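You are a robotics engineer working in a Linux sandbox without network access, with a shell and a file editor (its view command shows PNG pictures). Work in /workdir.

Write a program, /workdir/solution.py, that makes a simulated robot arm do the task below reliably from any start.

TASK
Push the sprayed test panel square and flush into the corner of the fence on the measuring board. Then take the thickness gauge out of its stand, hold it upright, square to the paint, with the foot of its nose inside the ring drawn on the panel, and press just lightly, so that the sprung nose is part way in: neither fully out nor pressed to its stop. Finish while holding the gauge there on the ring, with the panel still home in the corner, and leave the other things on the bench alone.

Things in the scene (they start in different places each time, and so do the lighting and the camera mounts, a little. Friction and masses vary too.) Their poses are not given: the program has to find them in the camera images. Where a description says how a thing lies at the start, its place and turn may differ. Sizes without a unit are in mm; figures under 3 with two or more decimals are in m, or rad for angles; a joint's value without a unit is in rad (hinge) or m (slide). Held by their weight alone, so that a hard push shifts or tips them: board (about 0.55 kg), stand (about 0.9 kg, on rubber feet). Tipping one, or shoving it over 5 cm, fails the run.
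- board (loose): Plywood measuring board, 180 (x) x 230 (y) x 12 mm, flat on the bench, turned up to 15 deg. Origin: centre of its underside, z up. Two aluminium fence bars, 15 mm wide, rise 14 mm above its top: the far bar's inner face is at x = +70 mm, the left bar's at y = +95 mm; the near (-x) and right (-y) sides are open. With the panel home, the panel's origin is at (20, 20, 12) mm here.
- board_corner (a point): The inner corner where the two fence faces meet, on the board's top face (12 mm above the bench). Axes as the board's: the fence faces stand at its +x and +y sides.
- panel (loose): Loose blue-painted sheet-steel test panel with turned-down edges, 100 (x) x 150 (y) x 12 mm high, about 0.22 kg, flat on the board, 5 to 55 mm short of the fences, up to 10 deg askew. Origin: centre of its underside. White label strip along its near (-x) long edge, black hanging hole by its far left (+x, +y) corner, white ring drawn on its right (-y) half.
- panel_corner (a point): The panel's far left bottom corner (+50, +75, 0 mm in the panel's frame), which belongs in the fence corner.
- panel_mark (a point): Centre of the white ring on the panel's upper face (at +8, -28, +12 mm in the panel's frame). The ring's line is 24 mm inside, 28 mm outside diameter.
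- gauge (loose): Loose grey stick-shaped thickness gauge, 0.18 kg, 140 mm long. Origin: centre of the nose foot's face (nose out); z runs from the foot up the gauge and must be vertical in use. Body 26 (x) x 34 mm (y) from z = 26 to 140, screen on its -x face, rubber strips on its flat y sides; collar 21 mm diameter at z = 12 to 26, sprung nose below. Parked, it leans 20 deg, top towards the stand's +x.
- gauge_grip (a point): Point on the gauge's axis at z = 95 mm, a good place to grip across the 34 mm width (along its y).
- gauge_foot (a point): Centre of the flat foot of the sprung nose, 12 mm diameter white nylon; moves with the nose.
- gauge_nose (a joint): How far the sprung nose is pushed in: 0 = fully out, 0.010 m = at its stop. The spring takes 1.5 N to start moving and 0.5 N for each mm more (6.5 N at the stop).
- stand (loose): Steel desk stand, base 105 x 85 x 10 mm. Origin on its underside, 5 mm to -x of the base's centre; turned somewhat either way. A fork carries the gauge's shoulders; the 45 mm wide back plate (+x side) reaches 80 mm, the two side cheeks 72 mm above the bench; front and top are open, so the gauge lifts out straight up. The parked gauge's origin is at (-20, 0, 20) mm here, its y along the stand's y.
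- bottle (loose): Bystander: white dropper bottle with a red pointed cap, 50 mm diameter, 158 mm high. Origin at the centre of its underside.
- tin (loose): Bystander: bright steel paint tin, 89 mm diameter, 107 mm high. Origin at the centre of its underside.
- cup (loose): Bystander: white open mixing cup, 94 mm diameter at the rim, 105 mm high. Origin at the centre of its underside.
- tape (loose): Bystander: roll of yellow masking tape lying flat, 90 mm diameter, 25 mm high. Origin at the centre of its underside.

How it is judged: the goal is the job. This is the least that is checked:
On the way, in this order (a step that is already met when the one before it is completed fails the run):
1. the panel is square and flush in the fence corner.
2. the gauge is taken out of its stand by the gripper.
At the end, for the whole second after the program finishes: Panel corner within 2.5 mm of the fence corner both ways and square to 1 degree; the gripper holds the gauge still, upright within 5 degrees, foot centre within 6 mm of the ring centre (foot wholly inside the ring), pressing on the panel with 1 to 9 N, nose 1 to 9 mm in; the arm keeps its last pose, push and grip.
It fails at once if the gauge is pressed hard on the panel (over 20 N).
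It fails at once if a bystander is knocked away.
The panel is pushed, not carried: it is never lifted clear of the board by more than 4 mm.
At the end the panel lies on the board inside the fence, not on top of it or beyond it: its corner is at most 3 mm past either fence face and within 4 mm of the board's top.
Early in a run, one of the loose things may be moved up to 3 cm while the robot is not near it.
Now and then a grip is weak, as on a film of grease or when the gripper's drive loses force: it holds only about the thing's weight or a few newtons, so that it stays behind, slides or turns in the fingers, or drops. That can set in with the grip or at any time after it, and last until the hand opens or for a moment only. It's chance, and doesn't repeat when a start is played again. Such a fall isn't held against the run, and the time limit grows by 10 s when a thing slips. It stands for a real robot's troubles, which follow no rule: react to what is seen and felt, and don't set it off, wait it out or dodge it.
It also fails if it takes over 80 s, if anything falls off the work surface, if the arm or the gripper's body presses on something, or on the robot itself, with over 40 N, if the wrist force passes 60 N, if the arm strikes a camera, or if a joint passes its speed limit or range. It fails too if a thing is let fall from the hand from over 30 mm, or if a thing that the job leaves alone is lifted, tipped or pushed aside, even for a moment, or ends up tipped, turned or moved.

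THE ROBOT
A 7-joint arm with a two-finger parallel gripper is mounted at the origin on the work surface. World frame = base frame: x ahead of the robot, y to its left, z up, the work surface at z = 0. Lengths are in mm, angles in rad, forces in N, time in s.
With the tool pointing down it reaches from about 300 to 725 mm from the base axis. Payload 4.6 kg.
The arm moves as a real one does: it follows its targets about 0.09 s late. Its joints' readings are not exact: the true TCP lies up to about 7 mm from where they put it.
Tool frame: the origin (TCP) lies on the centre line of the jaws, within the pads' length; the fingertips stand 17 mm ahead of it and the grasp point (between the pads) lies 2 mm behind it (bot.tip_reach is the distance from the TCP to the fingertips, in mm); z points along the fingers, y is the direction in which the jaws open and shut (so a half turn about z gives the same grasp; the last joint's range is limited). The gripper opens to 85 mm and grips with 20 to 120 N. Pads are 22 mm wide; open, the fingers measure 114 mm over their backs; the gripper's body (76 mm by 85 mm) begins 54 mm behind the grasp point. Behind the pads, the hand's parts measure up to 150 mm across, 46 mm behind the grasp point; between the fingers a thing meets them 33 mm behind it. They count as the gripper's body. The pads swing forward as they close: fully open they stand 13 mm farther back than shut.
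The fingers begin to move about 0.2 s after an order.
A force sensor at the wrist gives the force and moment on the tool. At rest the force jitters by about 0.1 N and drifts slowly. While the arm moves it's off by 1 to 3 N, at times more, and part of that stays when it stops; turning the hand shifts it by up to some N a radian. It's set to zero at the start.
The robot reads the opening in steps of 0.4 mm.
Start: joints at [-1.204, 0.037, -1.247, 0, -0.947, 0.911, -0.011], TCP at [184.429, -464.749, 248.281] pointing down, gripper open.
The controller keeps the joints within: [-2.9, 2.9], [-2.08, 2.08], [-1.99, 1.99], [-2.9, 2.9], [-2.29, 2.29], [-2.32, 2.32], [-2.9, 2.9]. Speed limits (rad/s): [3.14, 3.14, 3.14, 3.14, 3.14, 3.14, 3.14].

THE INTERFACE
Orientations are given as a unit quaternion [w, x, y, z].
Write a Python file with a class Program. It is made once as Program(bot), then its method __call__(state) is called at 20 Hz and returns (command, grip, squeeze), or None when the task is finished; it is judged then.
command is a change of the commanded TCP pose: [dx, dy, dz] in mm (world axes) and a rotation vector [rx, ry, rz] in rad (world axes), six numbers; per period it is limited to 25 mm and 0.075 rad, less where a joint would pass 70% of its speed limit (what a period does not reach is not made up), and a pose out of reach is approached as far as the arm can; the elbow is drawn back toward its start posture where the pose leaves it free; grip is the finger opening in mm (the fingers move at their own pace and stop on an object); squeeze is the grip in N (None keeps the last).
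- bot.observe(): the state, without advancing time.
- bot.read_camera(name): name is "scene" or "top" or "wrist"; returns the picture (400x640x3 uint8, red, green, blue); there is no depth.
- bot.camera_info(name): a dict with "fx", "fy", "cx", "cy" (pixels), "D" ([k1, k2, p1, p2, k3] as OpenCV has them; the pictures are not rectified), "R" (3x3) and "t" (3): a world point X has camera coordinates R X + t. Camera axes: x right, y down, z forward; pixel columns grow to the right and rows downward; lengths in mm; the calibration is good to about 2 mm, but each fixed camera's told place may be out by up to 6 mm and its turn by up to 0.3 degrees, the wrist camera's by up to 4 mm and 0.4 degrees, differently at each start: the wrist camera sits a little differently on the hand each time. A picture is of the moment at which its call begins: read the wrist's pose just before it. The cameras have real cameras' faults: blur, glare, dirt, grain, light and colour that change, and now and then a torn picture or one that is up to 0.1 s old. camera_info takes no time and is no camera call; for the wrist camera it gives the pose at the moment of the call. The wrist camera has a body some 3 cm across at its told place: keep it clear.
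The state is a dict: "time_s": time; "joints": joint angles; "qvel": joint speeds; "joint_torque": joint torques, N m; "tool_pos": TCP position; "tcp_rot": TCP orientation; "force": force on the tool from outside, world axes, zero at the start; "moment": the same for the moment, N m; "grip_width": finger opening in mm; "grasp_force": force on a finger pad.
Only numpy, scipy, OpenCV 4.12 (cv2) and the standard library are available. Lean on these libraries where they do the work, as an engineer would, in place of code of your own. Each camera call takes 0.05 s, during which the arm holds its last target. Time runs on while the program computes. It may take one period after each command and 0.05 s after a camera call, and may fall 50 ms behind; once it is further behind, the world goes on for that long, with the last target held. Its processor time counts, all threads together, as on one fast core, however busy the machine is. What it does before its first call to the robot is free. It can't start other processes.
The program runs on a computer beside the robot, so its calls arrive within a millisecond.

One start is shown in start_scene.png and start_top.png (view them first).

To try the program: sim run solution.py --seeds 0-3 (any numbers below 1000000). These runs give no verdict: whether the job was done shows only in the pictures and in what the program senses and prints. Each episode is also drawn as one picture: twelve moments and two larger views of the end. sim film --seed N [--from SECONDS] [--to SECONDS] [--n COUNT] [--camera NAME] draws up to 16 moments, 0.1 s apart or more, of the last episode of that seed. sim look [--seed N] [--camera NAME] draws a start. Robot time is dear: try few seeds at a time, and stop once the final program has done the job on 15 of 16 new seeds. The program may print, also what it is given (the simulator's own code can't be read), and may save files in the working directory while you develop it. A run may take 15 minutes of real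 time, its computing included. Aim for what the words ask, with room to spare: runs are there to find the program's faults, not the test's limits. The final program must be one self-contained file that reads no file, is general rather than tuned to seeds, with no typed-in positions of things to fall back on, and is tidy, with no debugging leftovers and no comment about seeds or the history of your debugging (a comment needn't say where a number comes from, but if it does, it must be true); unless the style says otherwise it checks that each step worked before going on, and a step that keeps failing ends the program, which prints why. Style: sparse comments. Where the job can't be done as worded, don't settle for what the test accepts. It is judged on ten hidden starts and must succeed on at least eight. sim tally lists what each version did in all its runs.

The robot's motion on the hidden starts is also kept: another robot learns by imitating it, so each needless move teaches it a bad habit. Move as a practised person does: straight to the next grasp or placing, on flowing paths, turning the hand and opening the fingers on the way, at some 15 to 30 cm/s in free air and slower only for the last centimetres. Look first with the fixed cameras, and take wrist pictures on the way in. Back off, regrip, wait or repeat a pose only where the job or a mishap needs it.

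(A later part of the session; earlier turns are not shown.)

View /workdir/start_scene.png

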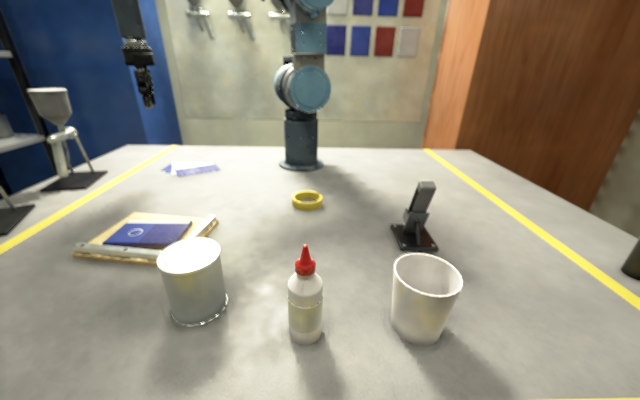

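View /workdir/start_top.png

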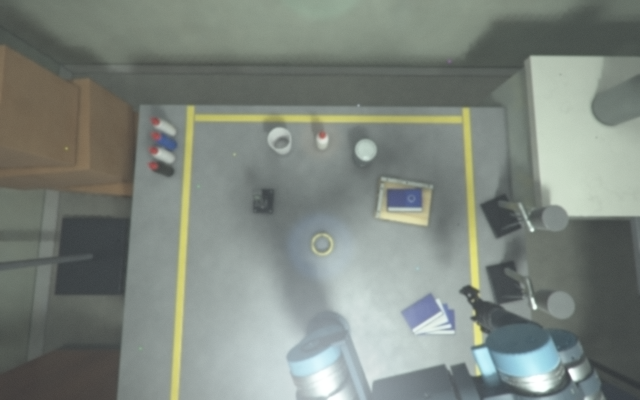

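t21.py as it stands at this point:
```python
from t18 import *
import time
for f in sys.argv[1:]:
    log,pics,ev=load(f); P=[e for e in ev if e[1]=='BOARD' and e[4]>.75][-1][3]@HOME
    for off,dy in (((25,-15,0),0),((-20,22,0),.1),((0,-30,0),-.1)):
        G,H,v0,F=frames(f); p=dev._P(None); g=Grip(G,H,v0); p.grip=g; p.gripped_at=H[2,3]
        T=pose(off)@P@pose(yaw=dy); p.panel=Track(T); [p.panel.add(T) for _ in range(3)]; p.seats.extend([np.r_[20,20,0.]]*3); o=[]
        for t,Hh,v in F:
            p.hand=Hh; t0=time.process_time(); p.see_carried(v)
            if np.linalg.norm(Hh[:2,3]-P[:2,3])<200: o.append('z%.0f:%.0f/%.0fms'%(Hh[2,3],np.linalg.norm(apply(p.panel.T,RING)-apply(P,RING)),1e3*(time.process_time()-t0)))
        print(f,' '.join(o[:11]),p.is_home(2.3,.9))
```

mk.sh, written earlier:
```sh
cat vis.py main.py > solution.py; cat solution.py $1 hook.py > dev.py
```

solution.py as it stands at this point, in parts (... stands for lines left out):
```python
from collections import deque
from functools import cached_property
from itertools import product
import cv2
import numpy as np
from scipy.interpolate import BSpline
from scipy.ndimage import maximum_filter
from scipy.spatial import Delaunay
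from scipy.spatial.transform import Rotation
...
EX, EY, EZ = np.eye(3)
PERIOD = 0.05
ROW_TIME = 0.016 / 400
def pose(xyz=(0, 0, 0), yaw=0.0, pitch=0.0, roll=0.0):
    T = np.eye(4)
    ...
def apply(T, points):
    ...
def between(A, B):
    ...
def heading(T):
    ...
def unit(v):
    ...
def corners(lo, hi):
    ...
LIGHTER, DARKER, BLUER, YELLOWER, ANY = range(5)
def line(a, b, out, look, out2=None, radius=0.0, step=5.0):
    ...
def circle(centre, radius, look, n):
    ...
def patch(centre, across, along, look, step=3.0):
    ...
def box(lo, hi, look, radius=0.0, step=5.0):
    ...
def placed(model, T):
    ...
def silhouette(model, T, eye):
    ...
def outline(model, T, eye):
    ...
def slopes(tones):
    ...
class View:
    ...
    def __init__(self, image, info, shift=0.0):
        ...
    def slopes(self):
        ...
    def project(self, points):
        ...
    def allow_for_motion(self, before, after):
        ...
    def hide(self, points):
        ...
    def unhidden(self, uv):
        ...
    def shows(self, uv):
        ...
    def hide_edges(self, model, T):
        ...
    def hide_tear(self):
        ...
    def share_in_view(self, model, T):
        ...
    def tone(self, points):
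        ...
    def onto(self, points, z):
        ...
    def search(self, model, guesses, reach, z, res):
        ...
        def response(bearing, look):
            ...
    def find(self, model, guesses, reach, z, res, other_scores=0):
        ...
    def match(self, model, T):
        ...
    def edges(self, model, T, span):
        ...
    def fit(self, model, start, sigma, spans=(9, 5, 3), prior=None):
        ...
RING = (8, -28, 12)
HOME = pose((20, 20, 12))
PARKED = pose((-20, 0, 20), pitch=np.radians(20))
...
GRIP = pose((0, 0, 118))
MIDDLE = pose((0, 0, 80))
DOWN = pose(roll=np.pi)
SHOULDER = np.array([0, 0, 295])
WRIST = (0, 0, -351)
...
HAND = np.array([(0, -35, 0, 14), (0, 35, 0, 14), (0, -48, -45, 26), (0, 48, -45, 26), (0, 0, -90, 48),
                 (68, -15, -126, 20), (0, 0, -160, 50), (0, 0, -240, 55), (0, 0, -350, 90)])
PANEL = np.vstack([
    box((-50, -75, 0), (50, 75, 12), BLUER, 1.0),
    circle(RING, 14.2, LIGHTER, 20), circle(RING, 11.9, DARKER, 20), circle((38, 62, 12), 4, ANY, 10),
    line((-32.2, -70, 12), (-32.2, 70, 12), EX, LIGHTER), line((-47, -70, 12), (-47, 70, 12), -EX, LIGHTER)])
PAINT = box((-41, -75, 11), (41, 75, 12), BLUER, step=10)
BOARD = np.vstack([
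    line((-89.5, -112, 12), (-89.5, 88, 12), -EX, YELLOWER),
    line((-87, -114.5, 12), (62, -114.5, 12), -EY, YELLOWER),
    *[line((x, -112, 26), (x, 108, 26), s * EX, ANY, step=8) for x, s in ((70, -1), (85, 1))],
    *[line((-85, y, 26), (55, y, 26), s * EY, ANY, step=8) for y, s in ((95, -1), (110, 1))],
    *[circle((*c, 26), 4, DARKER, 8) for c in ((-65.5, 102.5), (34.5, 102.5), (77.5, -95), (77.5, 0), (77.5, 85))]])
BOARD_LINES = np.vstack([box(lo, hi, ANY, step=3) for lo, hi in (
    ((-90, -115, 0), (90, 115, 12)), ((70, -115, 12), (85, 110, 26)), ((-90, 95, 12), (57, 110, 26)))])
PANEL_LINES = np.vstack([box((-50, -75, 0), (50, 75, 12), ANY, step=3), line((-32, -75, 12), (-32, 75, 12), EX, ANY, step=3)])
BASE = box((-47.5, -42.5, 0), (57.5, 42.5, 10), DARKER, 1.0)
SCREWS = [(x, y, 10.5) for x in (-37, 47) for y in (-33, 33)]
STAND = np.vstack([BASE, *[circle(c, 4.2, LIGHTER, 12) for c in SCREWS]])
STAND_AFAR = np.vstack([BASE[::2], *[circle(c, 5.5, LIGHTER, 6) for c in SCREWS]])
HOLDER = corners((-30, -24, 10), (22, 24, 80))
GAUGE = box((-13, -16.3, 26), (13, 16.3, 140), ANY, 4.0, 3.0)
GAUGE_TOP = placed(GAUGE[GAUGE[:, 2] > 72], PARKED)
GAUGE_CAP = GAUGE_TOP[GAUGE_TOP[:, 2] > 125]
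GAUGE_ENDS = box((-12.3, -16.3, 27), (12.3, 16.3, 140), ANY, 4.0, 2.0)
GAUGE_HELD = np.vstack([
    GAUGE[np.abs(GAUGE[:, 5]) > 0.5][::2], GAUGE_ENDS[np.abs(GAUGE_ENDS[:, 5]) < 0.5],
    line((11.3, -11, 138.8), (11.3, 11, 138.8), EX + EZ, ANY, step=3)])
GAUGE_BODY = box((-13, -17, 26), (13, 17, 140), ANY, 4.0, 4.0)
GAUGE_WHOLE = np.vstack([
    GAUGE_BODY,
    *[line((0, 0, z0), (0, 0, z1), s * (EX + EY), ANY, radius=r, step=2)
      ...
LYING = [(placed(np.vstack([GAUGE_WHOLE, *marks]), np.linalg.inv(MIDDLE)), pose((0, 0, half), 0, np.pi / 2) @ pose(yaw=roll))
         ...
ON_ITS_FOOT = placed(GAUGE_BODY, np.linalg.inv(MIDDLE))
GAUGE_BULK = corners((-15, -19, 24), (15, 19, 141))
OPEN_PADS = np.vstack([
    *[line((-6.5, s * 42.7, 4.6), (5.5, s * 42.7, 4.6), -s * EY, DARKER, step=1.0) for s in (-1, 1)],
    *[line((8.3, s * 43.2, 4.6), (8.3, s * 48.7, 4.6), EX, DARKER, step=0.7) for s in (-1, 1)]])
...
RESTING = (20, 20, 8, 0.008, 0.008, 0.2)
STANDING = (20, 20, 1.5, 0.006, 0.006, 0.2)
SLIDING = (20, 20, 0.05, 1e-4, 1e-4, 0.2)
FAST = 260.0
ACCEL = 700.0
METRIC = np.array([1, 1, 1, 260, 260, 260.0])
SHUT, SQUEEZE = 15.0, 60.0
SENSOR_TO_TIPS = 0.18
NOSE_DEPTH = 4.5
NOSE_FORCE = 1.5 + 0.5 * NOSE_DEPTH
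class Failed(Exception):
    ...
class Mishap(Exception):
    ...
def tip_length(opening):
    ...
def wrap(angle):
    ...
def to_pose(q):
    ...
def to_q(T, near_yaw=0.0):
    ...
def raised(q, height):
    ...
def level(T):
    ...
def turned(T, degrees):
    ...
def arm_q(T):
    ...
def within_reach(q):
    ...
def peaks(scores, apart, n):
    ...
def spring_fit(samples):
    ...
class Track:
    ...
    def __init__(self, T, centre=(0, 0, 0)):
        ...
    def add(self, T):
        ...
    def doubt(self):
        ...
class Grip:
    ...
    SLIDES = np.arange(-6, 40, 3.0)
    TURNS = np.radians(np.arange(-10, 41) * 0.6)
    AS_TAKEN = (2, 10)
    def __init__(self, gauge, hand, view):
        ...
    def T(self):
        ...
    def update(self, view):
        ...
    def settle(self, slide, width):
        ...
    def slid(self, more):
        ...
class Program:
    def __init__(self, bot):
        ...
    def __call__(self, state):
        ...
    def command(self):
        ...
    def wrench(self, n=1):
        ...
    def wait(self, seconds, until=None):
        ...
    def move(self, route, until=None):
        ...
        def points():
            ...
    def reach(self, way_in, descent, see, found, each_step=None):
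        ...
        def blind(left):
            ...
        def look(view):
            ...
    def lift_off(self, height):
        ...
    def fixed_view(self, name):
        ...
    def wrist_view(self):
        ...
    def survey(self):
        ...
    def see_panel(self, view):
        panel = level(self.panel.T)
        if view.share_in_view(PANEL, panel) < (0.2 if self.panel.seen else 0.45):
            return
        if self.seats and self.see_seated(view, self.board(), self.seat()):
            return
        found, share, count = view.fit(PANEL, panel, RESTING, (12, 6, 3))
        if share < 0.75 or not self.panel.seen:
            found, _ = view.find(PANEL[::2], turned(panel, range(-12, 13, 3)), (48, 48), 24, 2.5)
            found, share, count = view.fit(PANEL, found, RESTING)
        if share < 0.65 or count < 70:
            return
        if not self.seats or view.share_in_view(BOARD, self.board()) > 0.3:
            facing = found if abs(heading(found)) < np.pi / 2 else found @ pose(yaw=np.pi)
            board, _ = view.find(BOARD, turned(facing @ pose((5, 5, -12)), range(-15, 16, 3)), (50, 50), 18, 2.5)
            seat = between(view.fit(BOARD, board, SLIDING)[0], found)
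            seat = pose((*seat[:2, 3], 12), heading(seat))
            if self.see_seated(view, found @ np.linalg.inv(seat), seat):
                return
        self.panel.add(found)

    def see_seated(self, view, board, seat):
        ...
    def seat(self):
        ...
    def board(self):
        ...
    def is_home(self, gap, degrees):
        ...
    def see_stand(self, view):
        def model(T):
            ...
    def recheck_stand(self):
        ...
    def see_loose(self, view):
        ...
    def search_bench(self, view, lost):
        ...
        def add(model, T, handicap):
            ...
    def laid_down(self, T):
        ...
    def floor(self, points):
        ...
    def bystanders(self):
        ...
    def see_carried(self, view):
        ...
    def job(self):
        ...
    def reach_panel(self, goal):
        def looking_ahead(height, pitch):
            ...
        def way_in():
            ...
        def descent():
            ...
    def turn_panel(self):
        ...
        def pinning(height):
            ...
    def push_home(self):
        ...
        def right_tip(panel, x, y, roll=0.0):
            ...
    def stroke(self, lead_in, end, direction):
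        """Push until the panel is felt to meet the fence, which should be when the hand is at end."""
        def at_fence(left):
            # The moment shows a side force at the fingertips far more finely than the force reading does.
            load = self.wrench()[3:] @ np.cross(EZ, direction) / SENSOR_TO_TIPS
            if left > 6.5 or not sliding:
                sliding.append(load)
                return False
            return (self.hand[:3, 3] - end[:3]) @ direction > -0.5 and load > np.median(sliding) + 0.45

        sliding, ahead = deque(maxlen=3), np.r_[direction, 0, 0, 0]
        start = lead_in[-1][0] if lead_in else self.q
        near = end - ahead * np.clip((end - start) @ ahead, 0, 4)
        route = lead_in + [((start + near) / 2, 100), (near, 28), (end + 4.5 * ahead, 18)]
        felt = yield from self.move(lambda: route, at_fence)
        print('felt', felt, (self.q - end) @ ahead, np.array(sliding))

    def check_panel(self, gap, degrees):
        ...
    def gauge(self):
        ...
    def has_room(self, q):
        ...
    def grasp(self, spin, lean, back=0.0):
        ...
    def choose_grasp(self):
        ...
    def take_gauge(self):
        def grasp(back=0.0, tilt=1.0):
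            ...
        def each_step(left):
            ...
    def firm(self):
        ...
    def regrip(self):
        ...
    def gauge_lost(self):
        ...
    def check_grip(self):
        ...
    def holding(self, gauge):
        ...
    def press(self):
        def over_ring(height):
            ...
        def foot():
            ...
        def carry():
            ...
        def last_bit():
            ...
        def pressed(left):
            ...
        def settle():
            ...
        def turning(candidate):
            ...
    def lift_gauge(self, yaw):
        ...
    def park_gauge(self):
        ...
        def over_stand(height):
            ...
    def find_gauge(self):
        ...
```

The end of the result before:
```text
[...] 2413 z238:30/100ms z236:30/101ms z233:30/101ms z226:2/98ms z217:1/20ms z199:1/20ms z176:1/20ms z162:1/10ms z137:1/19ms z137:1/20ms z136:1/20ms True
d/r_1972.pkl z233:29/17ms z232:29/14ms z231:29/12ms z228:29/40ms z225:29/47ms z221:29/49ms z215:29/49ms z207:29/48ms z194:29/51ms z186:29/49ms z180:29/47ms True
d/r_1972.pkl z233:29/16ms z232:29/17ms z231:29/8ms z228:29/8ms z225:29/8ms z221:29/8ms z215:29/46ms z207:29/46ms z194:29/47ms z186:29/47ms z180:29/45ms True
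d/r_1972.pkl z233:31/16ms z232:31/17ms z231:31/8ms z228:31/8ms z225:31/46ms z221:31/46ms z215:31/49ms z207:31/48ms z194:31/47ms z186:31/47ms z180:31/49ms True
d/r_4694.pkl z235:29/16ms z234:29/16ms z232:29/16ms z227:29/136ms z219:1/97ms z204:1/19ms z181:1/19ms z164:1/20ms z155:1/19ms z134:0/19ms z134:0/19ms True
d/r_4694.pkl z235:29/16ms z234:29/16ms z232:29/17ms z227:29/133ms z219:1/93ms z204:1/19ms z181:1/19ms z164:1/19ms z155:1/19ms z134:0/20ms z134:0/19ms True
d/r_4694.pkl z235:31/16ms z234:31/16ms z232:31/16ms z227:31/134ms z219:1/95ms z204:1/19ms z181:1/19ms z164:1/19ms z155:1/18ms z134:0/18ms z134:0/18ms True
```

```bash
cd /workdir && python - <<'EOF'
import re
s=open('main.py').read()
a="        if share < 0.65 or count < 70:"; assert a in s
s=s.replace(a,"        if share < 0.65 or count < (40 if self.grip else 70):")
open('main_dbg.py','w').write(s)
s=re.sub(r"^ *print\('.*\n","",s,flags=re.M)
s=s.replace("        felt = yield from self.move(lambda: route, at_fence)","        yield from self.move(lambda: route, at_fence)")
open('main.py','w').write(s)
EOF
sh mk.sh; python t21.py d/r_1972.pkl; python -m pyflakes solution.py 2>&1 | head; awk 'length>120{print FILENAME": "FNR": "length}' vis.py main.py; sed -n 1,215p main.py
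```

```bash
cd /workdir && sed -n 215,560p main.py
```

```bash
cd /workdir && sed -n '560,$p' main.py
```

```text
d/r_1972.pkl z233:29/14ms z232:29/13ms z231:29/20ms z228:29/36ms z225:29/89ms z221:29/46ms z215:29/89ms z207:1/90ms z194:1/17ms z186:1/17ms z180:1/17ms True
d/r_1972.pkl z233:29/15ms z232:29/11ms z231:29/17ms z228:29/7ms z225:29/7ms z221:29/7ms z215:29/88ms z207:1/91ms z194:1/17ms z186:1/16ms z180:1/18ms True
d/r_1972.pkl z233:31/16ms z232:31/16ms z231:31/8ms z228:31/8ms z225:31/93ms z221:31/64ms z215:31/94ms z207:1/95ms z194:1/18ms z186:1/18ms z180:1/19ms True
vis.py: 88: 121
vis.py: 196: 123
vis.py: 205: 127
vis.py: 232: 124
main.py: 29: 126
main.py: 49: 125
main.py: 52: 121
main.py: 353: 130
main.py: 434: 121
main.py: 491: 125
main.py: 587: 123


RING = (8, -28, 12)
HOME = pose((20, 20, 12))
PARKED = pose((-20, 0, 20), pitch=np.radians(20))
# Gripped this high, the gauge's top stays clear of the links between the fingers.
GRIP = pose((0, 0, 118))
MIDDLE = pose((0, 0, 80))
DOWN = pose(roll=np.pi)
SHOULDER = np.array([0, 0, 295])
WRIST = (0, 0, -351)
# The hand, its camera and the forearm as spheres in the tool frame: x, y, z, radius.
HAND = np.array([(0, -35, 0, 14), (0, 35, 0, 14), (0, -48, -45, 26), (0, 48, -45, 26), (0, 0, -90, 48),
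                 (68, -15, -126, 20), (0, 0, -160, 50), (0, 0, -240, 55), (0, 0, -350, 90)])

PANEL = np.vstack([
    box((-50, -75, 0), (50, 75, 12), BLUER, 1.0),
    circle(RING, 14.2, LIGHTER, 20), circle(RING, 11.9, DARKER, 20), circle((38, 62, 12), 4, ANY, 10),
    line((-32.2, -70, 12), (-32.2, 70, 12), EX, LIGHTER), line((-47, -70, 12), (-47, 70, 12), -EX, LIGHTER)])
PAINT = box((-41, -75, 11), (41, 75, 12), BLUER, step=10)
BOARD = np.vstack([
    line((-89.5, -112, 12), (-89.5, 88, 12), -EX, YELLOWER),
    line((-87, -114.5, 12), (62, -114.5, 12), -EY, YELLOWER),
    *[line((x, -112, 26), (x, 108, 26), s * EX, ANY, step=8) for x, s in ((70, -1), (85, 1))],
    *[line((-85, y, 26), (55, y, 26), s * EY, ANY, step=8) for y, s in ((95, -1), (110, 1))],
    *[circle((*c, 26), 4, DARKER, 8) for c in ((-65.5, 102.5), (34.5, 102.5), (77.5, -95), (77.5, 0), (77.5, 85))]])
BOARD_LINES = np.vstack([box(lo, hi, ANY, step=3) for lo, hi in (
    ((-90, -115, 0), (90, 115, 12)), ((70, -115, 12), (85, 110, 26)), ((-90, 95, 12), (57, 110, 26)))])
PANEL_LINES = np.vstack([box((-50, -75, 0), (50, 75, 12), ANY, step=3), line((-32, -75, 12), (-32, 75, 12), EX, ANY, step=3)])
BASE = box((-47.5, -42.5, 0), (57.5, 42.5, 10), DARKER, 1.0)
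SCREWS = [(x, y, 10.5) for x in (-37, 47) for y in (-33, 33)]
STAND = np.vstack([BASE, *[circle(c, 4.2, LIGHTER, 12) for c in SCREWS]])
STAND_AFAR = np.vstack([BASE[::2], *[circle(c, 5.5, LIGHTER, 6) for c in SCREWS]])
HOLDER = corners((-30, -24, 10), (22, 24, 80))
GAUGE = box((-13, -16.3, 26), (13, 16.3, 140), ANY, 4.0, 3.0)
GAUGE_TOP = placed(GAUGE[GAUGE[:, 2] > 72], PARKED)
GAUGE_CAP = GAUGE_TOP[GAUGE_TOP[:, 2] > 125]
GAUGE_ENDS = box((-12.3, -16.3, 27), (12.3, 16.3, 140), ANY, 4.0, 2.0)
GAUGE_HELD = np.vstack([
    GAUGE[np.abs(GAUGE[:, 5]) > 0.5][::2], GAUGE_ENDS[np.abs(GAUGE_ENDS[:, 5]) < 0.5],
    line((11.3, -11, 138.8), (11.3, 11, 138.8), EX + EZ, ANY, step=3)])
GAUGE_BODY = box((-13, -17, 26), (13, 17, 140), ANY, 4.0, 4.0)
GAUGE_WHOLE = np.vstack([
    GAUGE_BODY,
    *[line((0, 0, z0), (0, 0, z1), s * (EX + EY), ANY, radius=r, step=2)
      for z0, z1, r in ((1, 11, 6), (13, 25, 10.5)) for s in (-1, 1)],
    line((-3, -3, 0), (3, 3, 0), -EZ, ANY, step=1.5), line((-3, 3, 0), (3, -3, 0), -EZ, ANY, step=1.5)])
# A gauge lying with its screen, a rubber strip or its back upward: its edges about its middle, and its pose.
LYING = [(placed(np.vstack([GAUGE_WHOLE, *marks]), np.linalg.inv(MIDDLE)), pose((0, 0, half), 0, np.pi / 2) @ pose(yaw=roll))
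         for roll, half, marks in (
             (0, 13, [patch((-13, 0, 113), 10.5 * EY, 15 * EZ, LIGHTER),
                      *[placed(circle((0, 0, 0), 4.6, DARKER, 10), pose((-13, 0, z), 0, np.pi / 2)) for z in (66, 80)]]),
             (np.pi / 2, 17, [patch((0, 17, 87), 8.5 * EX, 34 * EZ, DARKER, 2.0)]),
             (np.pi, 13, []))]
ON_ITS_FOOT = placed(GAUGE_BODY, np.linalg.inv(MIDDLE))
GAUGE_BULK = corners((-15, -19, 24), (15, 19, 141))
OPEN_PADS = np.vstack([
    *[line((-6.5, s * 42.7, 4.6), (5.5, s * 42.7, 4.6), -s * EY, DARKER, step=1.0) for s in (-1, 1)],
    *[line((8.3, s * 43.2, 4.6), (8.3, s * 48.7, 4.6), EX, DARKER, step=0.7) for s in (-1, 1)]])

# How far a fit may stray from its start: x, y, z, and the turns about them.
RESTING = (20, 20, 8, 0.008, 0.008, 0.2)
STANDING = (20, 20, 1.5, 0.006, 0.006, 0.2)
SLIDING = (20, 20, 0.05, 1e-4, 1e-4, 0.2)

FAST = 260.0
ACCEL = 700.0
METRIC = np.array([1, 1, 1, 260, 260, 260.0])
SHUT, SQUEEZE = 15.0, 60.0
SENSOR_TO_TIPS = 0.18
NOSE_DEPTH = 4.5
NOSE_FORCE = 1.5 + 0.5 * NOSE_DEPTH


class Failed(Exception):
    """The job cannot be finished."""


class Mishap(Exception):
    """A step went wrong and can be tried again."""


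def tip_length(opening):
    """From the TCP to the fingertips, which swing forward as they close."""
    return np.interp(opening, (0, 20, 34, 50, 60, 70, 85), (17, 16.8, 15.9, 13.8, 11.8, 9.2, 4))


def wrap(angle):
    return (angle + np.pi) % (2 * np.pi) - np.pi


def to_pose(q):
    """The hand's pose from q = x, y, z, yaw, pitch, roll, whose angles are zero when it points down."""
    return pose(q[:3], *q[3:]) @ DOWN


def to_q(T, near_yaw=0.0):
    yaw, pitch, roll = Rotation.from_matrix((T @ DOWN)[:3, :3]).as_euler("ZYX")
    return np.r_[T[:3, 3], near_yaw + wrap(yaw - near_yaw), pitch, roll]


def raised(q, height):
    return q + np.r_[0, 0, height, 0, 0, 0]


def level(T):
    return pose(T[:3, 3], heading(T))


def turned(T, degrees):
    return [T @ pose(yaw=a) for a in np.radians(degrees)]


def arm_q(T):
    """As to_q, with the yaw that the last joint can reach."""
    x, y, _ = apply(T, WRIST)
    return to_q(T, np.arctan2(y, x))


def within_reach(q):
    x, y, z = apply(to_pose(q), WRIST)
    return 260 < np.linalg.norm((x, y, z) - SHOULDER) < 785 and abs(q[3] - np.arctan2(y, x)) < 2.45


def peaks(scores, apart, n):
    """The n best separate places in a stack of score maps, as ((map, row, column), score)."""
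    best = scores.max(0)
    cells = sorted(map(tuple, np.argwhere(best == maximum_filter(best, apart))), key=lambda c: -best[c])[:n]
    return [((scores[:, i, j].argmax(), i, j), best[i, j]) for i, j in cells]


def spring_fit(samples):
    """From (height, force, noise) samples of a descent: the height at which the nose touched, and the force's zero."""
    height, force, noise = np.transpose(samples)
    touch = np.arange(-25, 50, 0.25)
    depth = touch[:, None] - height
    residual = force - (1.5 * np.clip(depth / 0.4, 0, 1) + 0.5 * np.maximum(depth, 0))
    zero = np.average(residual, axis=1, weights=noise ** -2)
    k = np.argmin((((residual - zero[:, None]) / noise) ** 2).sum(1) + np.minimum((touch / 3) ** 2, 12))
    return touch[k], zero[k]


class Track:
    """A thing's pose: the middle one of its last three sightings, which drops a stale picture."""

    def __init__(self, T, centre=(0, 0, 0)):
        self.T, self.centre, self.seen, self.sure = T, centre, [], False

    def add(self, T):
        self.seen = self.seen[-2:] + [T]
        p = np.array([apply(S, self.centre) for S in self.seen])
        apart = np.linalg.norm(p[:, None] - p, axis=2)
        k = np.argmin(apart.sum(1) - 1e-3 * np.arange(len(p)))
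        agreed = (apart[k] < 3.5).sum() >= 2
        if agreed or not self.sure:
            self.T, self.sure = self.seen[k], agreed

    def doubt(self):
        self.seen, self.sure = [], False


class Grip:
    """The gauge's pose in the hand, scored over the ways it can slide out and swing down between the pads."""

    SLIDES = np.arange(-6, 40, 3.0)
    TURNS = np.radians(np.arange(-10, 41) * 0.6)
    AS_TAKEN = (2, 10)

    def __init__(self, gauge, hand, view):
        held = between(hand, gauge)
        droop = np.sign(np.cross(gauge[:3, 2], EZ) @ hand[:3, 1])
        turns = np.array([pose(pitch=droop * a) for a in self.TURNS])
        self.poses = turns[None] @ np.array([held @ pose((0, 0, -s)) for s in self.SLIDES])[:, None]
        self.index = self.AS_TAKEN
        self.belief = np.zeros(self.poses.shape[:2])
        # Leaning far away from the camera, the gauge hides its own length.
        self.hidden = self.doubtful = (held[:3, 2] @ EX) > 0.5
        self.looks, self.felt = 0, False
        p, n, seen = silhouette(GAUGE_HELD, hand @ self.poses, view.eye)
        uv = view.project(p[seen])
        self.pixels = np.round(uv).astype(int)
        self.normals = unit(view.project(p[seen] + n[seen]) - uv).astype(np.float32)
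        self.owner = np.nonzero(seen.reshape(self.belief.size, -1))[0]

    @property
    def T(self):
        return self.poses[self.index]

    def update(self, view):
        shown = view.unhidden(self.pixels)
        (u, v), n, owner = self.pixels[shown].T, self.normals[shown], self.owner[shown]
        left = u.min() - 3
        tones = cv2.GaussianBlur(view.tones[:, left:u.max() + 4], (0, 0), 0.8)
        down, across, gain = (a[v, u - left] for a in slopes(tones))
        match = (np.square(np.square(np.square(across * n[:, :1] + down * n[:, 1:]))) * gain).max(1)
        score = np.bincount(owner, match, self.belief.size) / (np.bincount(owner, minlength=self.belief.size) + 15)
        self.belief += 0.3 * (score.reshape(self.belief.shape) - self.belief)
        self.looks += 1
        if self.looks < 4 or self.hidden:
            return
        best = np.unravel_index(self.belief.argmax(), self.belief.shape)
        self.settle(self.index[0], 12)
        if not self.felt and self.belief[best] > 0.08 + 1.3 * self.belief[self.index]:
            self.index = best
        self.doubtful = self.SLIDES[best[0]] > 12 or (np.abs(np.subtract(self.index, self.AS_TAKEN)) > (0, 3)).any()

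    def settle(self, slide, width):
        """Take the best turn for a given slide, leaning to the present one."""
        away = np.arange(len(self.TURNS)) - self.index[1]
        merit = self.belief[slide] * np.exp(-(away / width) ** 2) + 0.04 * (away == 0)
        self.index = (slide, self.index[1] if self.hidden else merit.argmax())

    def slid(self, more):
        """Take in a slide that was felt rather than seen."""
        self.settle(np.abs(self.SLIDES - self.SLIDES[self.index[0]] - more).argmin(), 25)
```

```text
        self.settle(np.abs(self.SLIDES - self.SLIDES[self.index[0]] - more).argmin(), 25)
        self.felt = True


class Program:
    def __init__(self, bot):
        self.bot = bot
        self.q = None
        self.opening = 85.0
        self.watch, self.look_at, self.look_next = None, 0.0, False
        self.wrenches = deque(maxlen=10)
        self.pad_offsets = []
        self.seats = deque(maxlen=3)
        self.pushed, self.leaving, self.retreat = False, None, np.zeros(2)
        self.grip = self.loose = None
        self.obstacles = np.zeros((0, 4))
        self.trail = deque(maxlen=3)
        self.steps = self.job()

    def __call__(self, state):
        self.time, self.width, self.pad_force = state["time_s"], state["grip_width"], state["grasp_force"]
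        self.hand = pose(state["tool_pos"])
        self.hand[:3, :3] = Rotation.from_quat(state["tcp_rot"], scalar_first=True).as_matrix()
        self.wrenches.append(np.r_[state["force"], state["moment"]])
        if self.q is None:
            self.q = to_q(self.hand)
            self.sent = np.tile(self.q, (7, 1))
        looked = self.look_next and self.watch is not None
        if looked:
            self.look_at = self.time + 3 * PERIOD
            self.watch(self.wrist_view())
        self.look_next = self.watch is not None and self.time + PERIOD * (1.5 + looked) > self.look_at
        # A picture holds the arm for a period: the steps on either side make up for it.
        self.dt = PERIOD * (1 + 0.5 * looked + 0.5 * self.look_next)
        try:
            next(self.steps)
        except StopIteration:
            return None
        except Failed as why:
            print("Giving up:", why)
            return None
        return self.command(), self.opening, SQUEEZE

    def command(self):
        """The step toward self.q, which also makes up for what earlier steps did not reach."""
        actual = to_q(self.hand, self.q[3])
        lost = actual - np.clip(actual, self.sent.min(0), self.sent.max(0))
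        self.sent += lost * (np.abs(lost * METRIC) > 2.0)
        last = self.sent[-1]
        step = self.q - last
        step /= max(1, np.linalg.norm(step[:3]) / 24.5, np.linalg.norm(step[3:]) / 0.07)
        self.sent = np.vstack([self.sent[1:], last + step])
        turn = Rotation.from_matrix(to_pose(last + step)[:3, :3] @ to_pose(last)[:3, :3].T)
        return np.r_[step[:3], turn.as_rotvec()]

    def wrench(self, n=1):
        return np.mean(list(self.wrenches)[-n:], axis=0)

    # Motion

    def wait(self, seconds, until=None):
        end = self.time + seconds
        while self.time < end - 0.01 and not (until and until()):
            yield

    def move(self, route, until=None):
        """Follow a spline whose (q, speed) control points route() keeps up to date.

        Returns True if until(way left) cut it short.
        """
        def points():
            qs, speeds = zip(*route())
            return np.array([start, *qs]), np.array([speeds[0], *speeds])

        start, rest = self.q.copy(), self.wrench(3)[:3]
        control = points()[0]
        degree = min(2, len(control) - 1)
        knots = np.r_[[0] * degree, np.linspace(0, 1, len(control) - degree + 1), [1] * degree]
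        u = np.linspace(0, 1, 240)
        basis = BSpline.design_matrix(u, knots, degree).toarray()
        at, speed, aim = 0.0, 0.0, control.copy()
        while True:
            blend = 1 - np.exp(-self.dt / 0.07)
            goal, speeds = points()
            aim += blend * (goal - aim)
            control += blend * (aim - control)
            path = basis @ control
            legs = np.diff(path * METRIC, axis=0)
            lengths = np.linalg.norm(legs, axis=1) + 1e-9
            s = np.r_[0, np.cumsum(lengths)]
            bend = np.linalg.norm(np.diff(unit(legs), axis=0), axis=1) / lengths[1:]
            cap = np.minimum((basis @ speeds) ** 2, np.r_[np.inf, np.maximum(1.5 * ACCEL / (bend + 1e-9), 400), 0])
            cap = np.minimum.accumulate((cap + 2 * ACCEL * s)[::-1])[::-1] - 2 * ACCEL * s
            way = np.interp(at, u, s)
            for _ in range(5):
                speed = min(speed + ACCEL * self.dt / 5, np.sqrt(max(np.interp(way, s, cap), 25)))
                way = min(way + speed * self.dt / 5, s[-1])
            at = np.interp(way, s, u)
            self.q = np.array([np.interp(at, u, column) for column in path.T])
            yield
            force = self.wrench()[:3]
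            if np.linalg.norm(force - rest) > 14 and np.linalg.norm(force) > np.linalg.norm(rest):
                self.q = raised(self.sent[0], 2)
                yield from self.wait(0.3)
                raise Mishap("the hand met something in its way")
            if until and until(s[-1] - way):
                return True
            if way >= s[-1] and np.abs((goal - control)[-1] * METRIC).max() < 0.8:
                return False

    def reach(self, way_in, descent, see, found, each_step=None):
        """Travel and come down on a thing in one move, while see() finds it with the wrist camera."""
        def blind(left):
            near = 20 < left < 380 or (self.leaving is not None and 70 < self.hand[2, 3] < 215)
            self.watch = look if near else None
            if each_step:
                each_step(left)
            return left < 70 and not found()

        def look(view):
            if self.leaving is not None and np.linalg.norm(self.hand[:2, 3] - self.leaving) < 70:
                self.see_panel(view)
            see(view)

        if (yield from self.move(lambda: way_in() + descent(), blind)):
            self.watch = see
            yield from self.move(lambda: way_in()[-1:])
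            yield from self.wait(1.2, found)
            if not found():
                raise Mishap("the wrist camera does not find what it came for")
            yield from self.move(descent)
        self.watch = None

    def lift_off(self, height):
        """Control points that take the fingers up and away from where they are."""
        if self.q[2] > height - 40:
            return []
        start = self.q + np.r_[4 * self.retreat, 0, 0, 0, 0]
        return [(raised(start, 6), 100), (raised(start, (height - start[2]) / 2), FAST), (raised(start, height - start[2]), FAST)]

    # Seeing

    def fixed_view(self, name):
        return View(self.bot.read_camera(name), self.bot.camera_info(name))

    def wrist_view(self):
        """A wrist picture, with the camera's place on the hand corrected from where it sees the open pads."""
        info, hand = self.bot.camera_info("wrist"), self.hand
        view = View(self.bot.read_camera("wrist"), info)
        if self.width > 85 and len(self.pad_offsets) < 7:
            pads, share, _ = view.fit(OPEN_PADS, hand, (3, 3, 3, 1e-4, 1e-4, 1e-4), (32, 14, 5, 3))
            if share > 0.7:
                self.pad_offsets.append(between(hand, pads)[:3, 3])
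        if self.pad_offsets:
            view.eye = view.eye - hand[:3, :3] @ np.median(self.pad_offsets, axis=0)
        view.hide_tear()
        half, tip = self.width / 2, tip_length(self.width)
        for side in (-1, 1):
            for lo, hi in (((-12, half - 1, tip - 40), (12, half + 14, tip + 1)),
                           ((-18, half + 2, tip - 60), (18, half + 55, tip - 33))):
                view.hide(apply(hand, corners(lo, hi) * (1, side, 1)))
        view.allow_for_motion(info, self.bot.camera_info("wrist"))
        return view

    def survey(self):
        """Find the panel and the stand in the fixed cameras, anywhere within reach ahead."""
        top, scene = self.fixed_view("top"), self.fixed_view("scene")
        middle, reach = pose((540, 0, 0)), (200, 400)
        paint, score = top.find(PAINT, turned(middle @ pose((0, 0, 12)), range(-28, 29, 7)), reach, 24, 4)
        paint = top.fit(PAINT, paint, SLIDING, (3, 2))[0]
        if score < 0.4:
            return False
        ways = [T @ pose((-9, 0, 0)) for T in turned(paint, (0, 180))]
        marks = (circle(RING, 13, ANY, 16)[:, :3], line((-40, -65, 12), (-40, 65, 12), EX, ANY)[:, :3])
        panel = max(ways, key=lambda T: sum(top.tone(apply(T, m)) @ (1, 0.3) for m in marks))

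        top.hide(apply(panel, corners((-80, -105, 0), (80, 105, 12))))
        guesses = turned(middle, range(-72, 73, 8))
        scores = top.search(STAND_AFAR, guesses, reach, 10, 4)
        found = []
        # Shadows can look like the base from above, but they have no gauge standing in them.
        for (k, i, j), outline_score in peaks(scores, 15, 4):
            T = pose((4 * i - reach[0], 4 * j - reach[1], 0)) @ guesses[k]
            gauge = scene.search(GAUGE_TOP[::2], [T], (28, 16), 130, 4).max()
            base = scene.search(BASE, [T], (16, 12), 10, 4).max()
            found.append((1.5 * outline_score + gauge + 0.5 * base, T))
        score, stand = max(found, key=lambda f: f[0])
        self.panel, self.stand = Track(panel), Track(stand, (PARKED @ GRIP)[:3, 3])
        self.top = top
        return score > 0.9

    def see_panel(self, view):
        panel = level(self.panel.T)
        if view.share_in_view(PANEL, panel) < (0.2 if self.panel.seen else 0.45):
            return
        if self.seats and self.see_seated(view, self.board(), self.seat()):
            return
        found, share, count = view.fit(PANEL, panel, RESTING, (12, 6, 3))
        if share < 0.75 or not self.panel.seen:
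            found, _ = view.find(PANEL[::2], turned(panel, range(-12, 13, 3)), (48, 48), 24, 2.5)
            found, share, count = view.fit(PANEL, found, RESTING)
        if share < 0.65 or count < (40 if self.grip else 70):
            return
        if not self.seats or view.share_in_view(BOARD, self.board()) > 0.3:
            facing = found if abs(heading(found)) < np.pi / 2 else found @ pose(yaw=np.pi)
            board, _ = view.find(BOARD, turned(facing @ pose((5, 5, -12)), range(-15, 16, 3)), (50, 50), 18, 2.5)
            seat = between(view.fit(BOARD, board, SLIDING)[0], found)
            seat = pose((*seat[:2, 3], 12), heading(seat))
            if self.see_seated(view, found @ np.linalg.inv(seat), seat):
                return
        self.panel.add(found)

    def see_seated(self, view, board, seat):
        """Fit the board and the panel as one, then measure from the same picture how the panel sits."""
        if view.share_in_view(BOARD, board) < 0.3:
            return False
        clear_of_fences = PANEL[(apply(seat, PANEL[:, :3])[:, :2] < (64, 89)).all(1)]
        board = view.fit(np.vstack([BOARD, placed(clear_of_fences, seat)]), board, RESTING, (12, 6, 3))[0]
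        board, share, count = view.fit(BOARD, board, SLIDING, (4, 3))
        panel, panel_share, panel_count = view.fit(clear_of_fences, board @ seat, (1, 1, 0.05, 1e-4, 1e-4, 0.01), (6, 3))
        if share < 0.72 or count < 55 or panel_share < 0.6:
            return False
        if panel_count >= 45:
            seat = between(board, panel)
            self.seats.append(np.r_[seat[:2, 3], wrap(heading(seat) - np.pi / 2) + np.pi / 2])
        self.panel.add(board @ seat)
        return True

    def seat(self):
        """The panel's pose on the board."""
        x, y, yaw = np.median(self.seats, axis=0)
        return pose((x, y, 12), yaw)

    def board(self):
        return level(self.panel.T) @ np.linalg.inv(self.seat())

    def is_home(self, gap, degrees):
        corner = apply(self.seat(), (50, 75, 0))[:2]
        short = (70, 95) - corner
        return short.max() < gap and short.min() > -5 and abs(heading(self.seat())) < np.radians(degrees)

    def see_stand(self, view):
        def model(T):
            hull = Delaunay(view.project(np.vstack([apply(T @ PARKED, GAUGE_BULK), apply(T, HOLDER)])))
            return np.vstack([STAND[hull.find_simplex(view.project(apply(T, STAND[:, :3]))) < 0], GAUGE_TOP])

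        stand = pose((*self.stand.T[:2, 3], self.bench), heading(self.stand.T))
        if view.share_in_view(STAND, stand) < 0.45:
            return
        share = 0
        if self.stand.seen:
            found, share, count = view.fit(model(stand), stand, STANDING, (12, 6, 3))
        if share < 0.7 and not self.stand.sure:
            guesses = turned(stand, range(-12, 13, 4))
            cap = view.search(GAUGE_CAP[::2], guesses, (45, 45), 140, 2.5)
            found, _ = view.find(STAND, guesses, (45, 45), 10, 2.5, 0.4 * cap)
            found, share, count = view.fit(model(found), found, STANDING)
        if share >= 0.62 and count >= 45:
            self.stand.add(found)

    def recheck_stand(self):
        """Look from above whether the stand has been moved since the survey."""
        guesses = turned(self.stand.T, range(-16, 17, 8))
        (_, before), (found, now) = (view.find(STAND_AFAR, guesses, (48, 48), 10, 4)
                                     for view in (self.top, self.fixed_view("top")))
        if now > 0.75 * before:
            self.stand.T = found

    def see_loose(self, view):
        """Follow a gauge that lies where it fell."""
        if view.share_in_view(self.loose_model, self.loose.T) > 0.5:
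            found, share, count = view.fit(self.loose_model, self.loose.T, (4, 4, 3, 0.03, 0.03, 0.03), (8, 5, 3))
            if share > 0.55 and count >= 35:
                self.loose.add(found)

    def search_bench(self, view, lost):
        """The best match in a wrist picture for a gauge lying anywhere or standing where it was lost: score, pose, model."""
        def add(model, T, handicap):
            tint = abs(view.tone(apply(T, np.outer(range(-45, 56, 10), EZ)))[1] - grey)
            found.append((view.match(model, T) - handicap - max(tint - 12, 0) / 80, T, model))

        view.hide_edges(BOARD_LINES, self.board())
        view.hide_edges(PANEL_LINES, self.panel.T)
        view.hide(np.vstack([apply(self.stand.T, BASE[:, :3]), apply(self.stand.T, HOLDER)]))
        found, grey = [], np.median(view.tones[::4, ::4, 1])
        guesses = turned(pose(view.onto(view.eye + view.R[2], 5)), range(0, 360, 6))
        for model, rest in LYING:
            scores = view.search(model[::3], [T @ rest for T in guesses], (255, 255), 30, 3)
            for (k, i, j), _ in peaks(scores, 9, 12):
                start = self.laid_down(pose((3 * i - 255, 3 * j - 255, 0)) @ guesses[k])
                for T in (start, start @ pose((6, 0, 0), np.pi)):
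                    # A bare outline is more easily matched by chance than one with marks.
                    add(model, view.fit(model, T @ rest, (4, 4, 6, 0.08, 0.08, 0.08), (8, 5, 3))[0],
                        0.07 * (len(model) == len(GAUGE_WHOLE)))
        T = pose((*lost[:2], self.bench + self.floor(lost[None])[0])) @ MIDDLE
        for reach in (40, 10):
            T, _ = view.find(ON_ITS_FOOT, turned(pose(T[:3, 3]), range(-90, 90, 6)), (reach, reach), T[2, 3] + 55, 2)
        add(ON_ITS_FOOT, view.fit(ON_ITS_FOOT, T, (4, 4, 1, 0.01, 0.01, 0.1), (8, 5, 3))[0], 0.1)
        return max(found, key=lambda f: f[0])

    def laid_down(self, T):
        """T lowered and tilted onto what lies under the gauge's body."""
        along, tilts = np.arange(-54, 60, 3), np.linspace(-0.35, 0.35, 71)
        floor = self.floor(apply(T, np.outer(along, EX)))
        middle = (floor - np.outer(tilts, along)).max(1)
        return pose((*T[:2, 3], self.bench + middle.min()), heading(T), -tilts[middle.argmin()])

    def floor(self, points):
        """The height of what lies flat on the bench under the points."""
        height = np.zeros(len(points))
        board = self.board()
        for T, lo, hi, top in ((self.stand.T, (-47.5, -42.5), (57.5, 42.5), 10), (board, (-90, -115), (90, 115), 12),
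                               (self.panel.T, (-50, -75), (50, 75), 24),
                               (board, (70, -115), (85, 115), 26), (board, (-90, 95), (57, 110), 26)):
            xy = apply(np.linalg.inv(level(T)), points)[:, :2]
            height[((xy > lo) & (xy < hi)).all(1)] = top
        return height

    def bystanders(self):
        """What stands on the bench, from the first top picture, as rows of x, y, radius, height."""
        top, rows = self.top, [(*self.stand.T[:2, 3], 32, 80)]
        for look, radius, height in ((YELLOWER, 45, 25), (ANY, 47, 107), (ANY, 47, 107)):
            T, _ = top.find(circle((0, 0, height), 45.5, look, 36), [pose((580, 0, 0))], (320, 400), height, 4)
            top.hide(apply(T, circle((0, 0, height), 60, look, 12)[:, :3]))
            rows.append((*T[:2, 3], radius, height))
        cells = np.mgrid[260:900:5, -400:400:5, 140:141].reshape(3, -1).T
        u, v = top.project(cells).astype(int).T
        red, green, blue = cv2.blur(top.image, (3, 3))[v, u].astype(int).T
        return np.array(rows + [(*cells[np.argmax(red - np.maximum(green, blue) - abs(green - blue))][:2], 25, 158)])

    def see_carried(self, view):
        if self.grip.looks or self.hand[2, 3] > self.gripped_at + 35:
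            self.grip.update(view)
        view.hide(apply(self.hand @ self.grip.T, GAUGE_BULK))
        self.see_panel(view)

    # The job

    def job(self):
        if not any(self.survey() for _ in range(3)):
            raise Failed("the panel or the stand is not to be seen")
        for _ in range(6):
            try:
                if self.gauge_lost():
                    yield from self.find_gauge()
                if not self.pushed:
```

```text
                if not self.pushed:
                    if self.grip:
                        yield from self.park_gauge()
                    yield from self.push_home()
                if not self.grip:
                    yield from self.take_gauge()
                yield from self.press()
                return
            except Mishap as why:
                print(f"At {self.time:.1f} s {why}.")
                self.watch = self.leaving = None
        raise Failed("too many mishaps")

    def reach_panel(self, goal):
        def looking_ahead(height, pitch):
            return goal() + np.r_[0, 0, height, 0, -pitch, 0]

        def way_in():
            over = looking_ahead(225 - goal()[2], 0.25)
            middle = np.r_[(start[:2] + over[:2]) / 2, max(over[2], start[2]), 0.35 * start[3:] + 0.65 * over[3:]]
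            return rise + [(middle, FAST), (over, FAST)]

        def descent():
            return [(looking_ahead(60, 0.1), 170), (raised(goal(), 14), 80), (goal(), 50)]

        start, rise = self.q.copy(), self.lift_off(200)
        self.opening, self.leaving = 85.0, None
        yield from self.reach(way_in, descent, self.see_panel, lambda: self.panel.sure and self.seats and self.pad_offsets)

    def turn_panel(self):
        """Spin a panel that lies back to front: one fingertip pins its middle, the other drives its edge round."""
        def pinning(height):
            x, y, z = apply(level(self.panel.T), (30, 18 * way, 12))
            yaw = wrap(heading(self.panel.T) - np.pi) - way * np.pi / 4
            return np.array([x, y, z + tip_length(85) - 3 + height, yaw, 0, way * 0.065])

        way = 1 if self.panel.T[1, 3] > 0 else -1
        yield from self.reach_panel(lambda: pinning(2))
        yield from self.wait(0.1)
        rest, seat, board = self.wrench(2)[2], self.seat(), self.board()
        if not (yield from self.move(lambda: [(pinning(-5), 8)], lambda left: self.wrench()[2] - rest > 2.5)):
            raise Mishap("the fingertip did not meet the panel")
        hold = between(level(self.panel.T), to_pose(self.q))
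        angle = way * np.pi - wrap(heading(seat) - np.pi)
        clear_of_fences = np.array([-25, -3, 12])
        sink, steps = 0.0, 76
        for f in np.linspace(0, 1, steps):
            f = f * f * (3 - 2 * f)
            centre = clear_of_fences + (seat[:3, 3] - clear_of_fences) * max(1 - f / 0.27, 0) ** 2
            panel = board @ pose(centre, heading(seat) + f * angle)
            sink += np.clip(0.03 * (8 - (self.wrench()[2] - rest)), -0.3, 0.15)
            if sink > 4:
                raise Failed("the fingertip slid off the panel while turning it")
            self.q = raised(to_q(panel @ hold, self.q[3]), -sink)
            yield
        self.panel, self.retreat = Track(panel), -self.hand[:2, 0]
        self.seats.clear()

    def push_home(self):
        """Square the panel on the far fence with both fingers, then slide it along to the left one with one pad."""
        def right_tip(panel, x, y, roll=0.0):
            return to_q(level(panel) @ pose((x, y, 5.5), roll=roll) @ DOWN @ pose((0, -42.7, -tip_length(85))))

        if abs(heading(self.panel.T)) > np.pi / 2:
            yield from self.turn_panel()
        yield from self.reach_panel(lambda: right_tip(self.panel.T, -67, -55))
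        home = self.board() @ HOME
        halfway = home @ pose((0, self.seat()[1, 3] - HOME[1, 3], 0))
        yield from self.stroke([], right_tip(halfway, -61, -55), home[:3, 0])
        # Rolled, the hand carries its left finger over the panel while the right one goes round the corner.
        round_corner = [(right_tip(halfway, x, y, roll), speed) for x, y, roll, speed in (
            (-67, -58, 0.04, 170), (-69, -88, 0.16, 170), (-10, -90, 0.16, 100), (-10, -73, 0.16, 40))]
        yield from self.stroke(round_corner, right_tip(home, -10, -75, 0.16), home[:3, 1])
        if not self.stand.seen:
            self.recheck_stand()
        self.panel, self.bench = Track(home), home[2, 3] - 12
        self.panel.add(home)
        self.seats.clear()
        self.seats.append(np.r_[HOME[:2, 3], 0])
        self.pushed, self.leaving, self.retreat = True, self.hand[:2, 3], -home[:2, 1]

    def stroke(self, lead_in, end, direction):
        """Push until the panel is felt to meet the fence, which should be when the hand is at end."""
        def at_fence(left):
            # The moment shows a side force at the fingertips far more finely than the force reading does.
            load = self.wrench()[3:] @ np.cross(EZ, direction) / SENSOR_TO_TIPS
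            if left > 6.5 or not sliding:
                sliding.append(load)
                return False
            return (self.hand[:3, 3] - end[:3]) @ direction > -0.5 and load > np.median(sliding) + 0.45

        sliding, ahead = deque(maxlen=3), np.r_[direction, 0, 0, 0]
        start = lead_in[-1][0] if lead_in else self.q
        near = end - ahead * np.clip((end - start) @ ahead, 0, 4)
        route = lead_in + [((start + near) / 2, 100), (near, 28), (end + 4.5 * ahead, 18)]
        yield from self.move(lambda: route, at_fence)

    def check_panel(self, gap, degrees):
        if len(self.seats) == 3 and not self.is_home(gap, degrees):
            self.pushed = False
            raise Mishap("the panel is not flush in the corner")

    def gauge(self):
        """The gauge's pose while it is not in the hand."""
        return self.loose.T @ np.linalg.inv(MIDDLE) if self.loose else self.stand.T @ PARKED

    def has_room(self, q):
        centres = apply(to_pose(q), HAND[:, :3])[:, None]
        beside = np.linalg.norm(centres[..., :2] - self.obstacles[:, :2], axis=2) - self.obstacles[:, 2]
        above = centres[..., 2] - self.obstacles[:, 3]
        return within_reach(q) and (np.hypot(np.maximum(beside, 0), np.maximum(above, 0)) > HAND[:, 3:] + 3).all()

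    def grasp(self, spin, lean, back=0.0):
        """The hand on the gauge, spun about its axis and leaning off it, or drawn back from there."""
        hand = self.gauge() @ GRIP @ pose(yaw=spin, pitch=-lean) @ DOWN @ pose((0, 0, 19 - tip_length(34)))
        tips = apply(hand, corners((-11, -20, 0), (11, 20, tip_length(30))))
        rise = max(0, (self.floor(tips) + 4 - tips[:, 2]).max())
        return raised(arm_q(hand @ pose((0, 0, -back / 3))), rise + back * 2 / 3)

    def choose_grasp(self):
        """As nearly along the gauge's axis as reach and room allow."""
        # With a positive lean the wrist camera will face the board when the gauge is upright.
        leans, spins = (np.r_[0:75:2, -2:-71:-2], (0, 180, 90, 270)) if self.loose else (np.r_[0:45:2], (0,))
        for lean, spin in product(np.radians(leans), np.radians(spins)):
            q = self.grasp(spin, lean)
            if abs(q[4]) < 0.82 and abs(q[5]) < 0.4 and self.has_room(q) and self.has_room(self.grasp(spin, lean, 100)):
                return spin, lean
        raise Failed("the gauge is where the hand cannot take it")

    def take_gauge(self):
        def grasp(back=0.0, tilt=1.0):
            # Tilting late keeps the whole stand in the wrist picture.
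            return self.grasp(spin, lean, back) * np.r_[1, 1, 1, 1, [1 if self.loose else tilt] * 2]

        def each_step(left):
            if left < 220:
                self.opening = 52 if self.loose else 62
            if self.leaving is not None:
                self.check_panel(1.7, 0.7)

        spin, lean = self.choose_grasp()
        rise = self.lift_off(225) if np.linalg.norm(self.q[:2] - grasp()[:2]) > 70 else []
        track, see = (self.loose, self.see_loose) if self.loose else (self.stand, self.see_stand)
        track.doubt()
        yield from self.reach(lambda: rise + [(grasp(115, 0.2), FAST)],
                              lambda: [(grasp(55, 0.8), 170), (grasp(22), 90), (grasp(), 30 if self.loose else 60)],
                              see, lambda: track.sure, each_step)
        self.leaving, self.opening = None, SHUT
        yield from self.wait(0.15)
        self.grip, self.gripped_at = Grip(self.gauge(), self.hand, self.wrist_view()), self.hand[2, 3]
        yield from self.wait(0.6, self.firm)
        self.check_grip()
        if not self.firm():
            yield from self.regrip()

    def firm(self):
        return self.pad_force > 0.4 * SQUEEZE

    def regrip(self):
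        """Let go of the gauge, which must be standing, and take hold afresh."""
        self.opening = self.width + 4
        yield from self.wait(0.35)
        self.opening = SHUT
        yield from self.wait(0.25)
        yield from self.wait(0.5, self.firm)

    def gauge_lost(self):
        if self.grip:
            return not 22 < self.width < 37
        return self.loose and not self.loose.sure

    def check_grip(self):
        if self.gauge_lost():
            raise Mishap("the gauge is not in the fingers")
        self.trail.append((self.hand @ self.grip.T @ MIDDLE)[:3, 3])

    def holding(self, gauge):
        return arm_q(gauge @ np.linalg.inv(self.grip.T))

    def press(self):
        def over_ring(height):
            return self.holding(pose(apply(self.panel.T, RING) + height * EZ, yaw))

        def foot():
            return (self.hand @ self.grip.T)[:3, 3] - apply(self.panel.T, RING)

        def carry():
            slow = 35 if self.grip.doubtful else FAST
            return lift + [(over_ring(90), FAST), (over_ring(50), min(180, slow)), (over_ring(28), min(100, slow)),
                           (over_ring(12), 35), *last_bit()]

        def last_bit():
            return [(over_ring(6), 20), (over_ring(-16), 20)]

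        def pressed(left):
            self.check_grip()
            if left > 85:
                return False
            height, lead = foot()[2], self.hand[2, 3] - self.q[2]
            if height < 14:
                self.watch = None
                self.check_panel(2.3, 0.9)
            samples.append((self.hand[2, 3], self.wrench()[2], 0.25 + 0.08 * abs(lead)))
            self.touch, self.zero = spring_fit(np.array(samples) - (self.hand[2, 3] - height, 0, 0))
            return len(samples) > 3 and self.touch - height + lead > NOSE_DEPTH - 0.3

        def settle():
            self.watch = self.see_carried
            yield from self.wait(0.35)
            self.check_grip()
            return self.wrench(3)[2] - self.zero

        def turning(candidate):
            return abs(self.holding(pose(apply(self.panel.T, RING), candidate))[3] - self.q[3])

        gauge = self.hand @ self.grip.T
        for yaw in sorted(heading(gauge) + np.radians(np.arange(0, 360, 15)), key=turning):
            if self.has_room(over_ring(0)) and self.has_room(over_ring(80)):
                break
        else:
            raise Failed("there is no room to hold the gauge upright on the ring")
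        lift = self.lift_gauge(yaw)
        route, self.watch, last_seen = carry, self.see_carried, self.panel.T
        for _ in range(3):
            samples = []
            yield from self.move(route, pressed)
            force = yield from settle()
            if abs(self.touch) > 7:
                self.grip.slid(self.touch)
            if 1 < force < 9 and abs(force - NOSE_FORCE) > 1.2:
                self.q = raised(self.q, 1.5 * (force - NOSE_FORCE))
                force = yield from settle()
            tilt = np.degrees(np.arccos((self.hand @ self.grip.T)[2, 2]))
            if 2.4 < force < 5.6 and np.linalg.norm(foot()[:2]) < 3.5 and tilt < 3.5 and self.firm():
                if self.grip.hidden or self.panel.T is last_seen:
                    print("The wrist camera cannot show whether the foot is inside the ring.")
                return
            if force > 1 and tilt < 2.5 and (force < 2.4 or not self.firm()):
                yield from self.regrip()
            up = raised(self.q, 14)
            yield from self.move(lambda: [(up, 80)])
            route = lambda: [(over_ring(12), 80), *last_bit()]
        raise Failed("the gauge will not sit lightly on the ring")

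    def lift_gauge(self, yaw):
        """Control points that lift the gauge straight up, then begin to right it."""
        start, gauge = self.q.copy(), self.hand @ self.grip.T
        if gauge[2, 2] > 0.8:
            clear = self.holding(pose((*gauge[:2, 3], 125), yaw, 0.3 * np.arccos(min(gauge[2, 2], 1))))
            return [(raised(start, 25), 150), (raised(start, 60), 220), (clear, FAST)]
        upright = self.holding(pose(gauge[:3, 3], yaw))
        return [(raised(start, 25), 120), (raised(start, 150), 220), (np.r_[start[:2], 240, upright[3:]], FAST)]

    def park_gauge(self):
        """Put the gauge back in its stand, to have the hand free."""
        def over_stand(height):
            return raised(self.holding(self.stand.T @ PARKED), height)

        if not all(within_reach(over_stand(h)) for h in (0, 100)):
            raise Failed("the panel must be pushed again, but the gauge cannot be put back")
        route = [(np.r_[self.q[:2], max(self.q[2], 235), self.q[3:]], FAST), (over_stand(115), FAST),
                 (over_stand(85), 120), (over_stand(20), 60), (over_stand(8), 25)]
        yield from self.move(lambda: route, lambda left: self.check_grip())
        rest = self.wrench(3)[2]
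        yield from self.move(lambda: [(over_stand(-4), 15)], lambda left: self.wrench()[2] > rest + 2)
        self.opening, self.grip, self.loose = 62, None, None
        yield from self.wait(0.45)
        route = [(raised(self.q, 100), FAST)]
        yield from self.move(lambda: route)

    def find_gauge(self):
        """After losing the gauge: look whether it is still in its stand, and if not, where it lies."""
        # The fingers take a moment to close on nothing, so the gauge left them some steps back.
        lost = self.trail[0] if self.trail else (self.gauge() @ MIDDLE)[:3, 3]
        landing = lost + 3 * (self.trail[-1] - lost) if self.trail else lost
        self.grip, self.opening = None, 85.0
        self.trail.clear()
        if not self.loose and np.linalg.norm(lost[:2] - (self.gauge() @ MIDDLE)[:2, 3]) < 60:
            route = [(raised(self.grasp(*self.choose_grasp(), 80), 10), 200)]
            yield from self.move(lambda: route)
            yield from self.wait(0.3)
            wrist, scene = self.wrist_view(), self.fixed_view("scene")
            seen = (wrist.search(GAUGE_TOP[GAUGE_TOP[:, 2] > 115], [self.stand.T], (2, 2), 140, 0.5).max(),
                    scene.search(GAUGE_TOP[::2], [self.stand.T], (16, 12), 130, 4).max())
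            if sum(seen) > 0.95:
                return
        if not len(self.obstacles):
            self.obstacles = self.bystanders()
        spots = deque(landing[:2] + np.array([(0, 0), (-150, 0), (100, 170), (100, -170)]))
        for _ in range(len(spots)):
            spot = spots.popleft()
            bearing, far = np.arctan2(spot[1], spot[0]), np.linalg.norm(spot)
            radius = np.clip(far, 400, 620)
            look = np.r_[radius / far * spot, 350, bearing, (radius - far) / 500 - 0.15, 0]
            route = self.lift_off(200) + [(look, FAST)]
            yield from self.move(lambda: route)
            yield from self.wait(0.2)
            view = self.wrist_view()
            self.see_panel(view)
            score, found, self.loose_model = self.search_bench(view, lost)
            if score > 0.5 and view.share_in_view(self.loose_model, found) > 0.7:
                self.loose = Track(found, apply(np.linalg.inv(MIDDLE), GRIP[:3, 3]))
                return
            if score > 0.42 and np.linalg.norm(found[:2, 3] - spot) > 60:
                spots.appendleft(found[:2, 3])
        raise Failed("the gauge was dropped and cannot be found")
```

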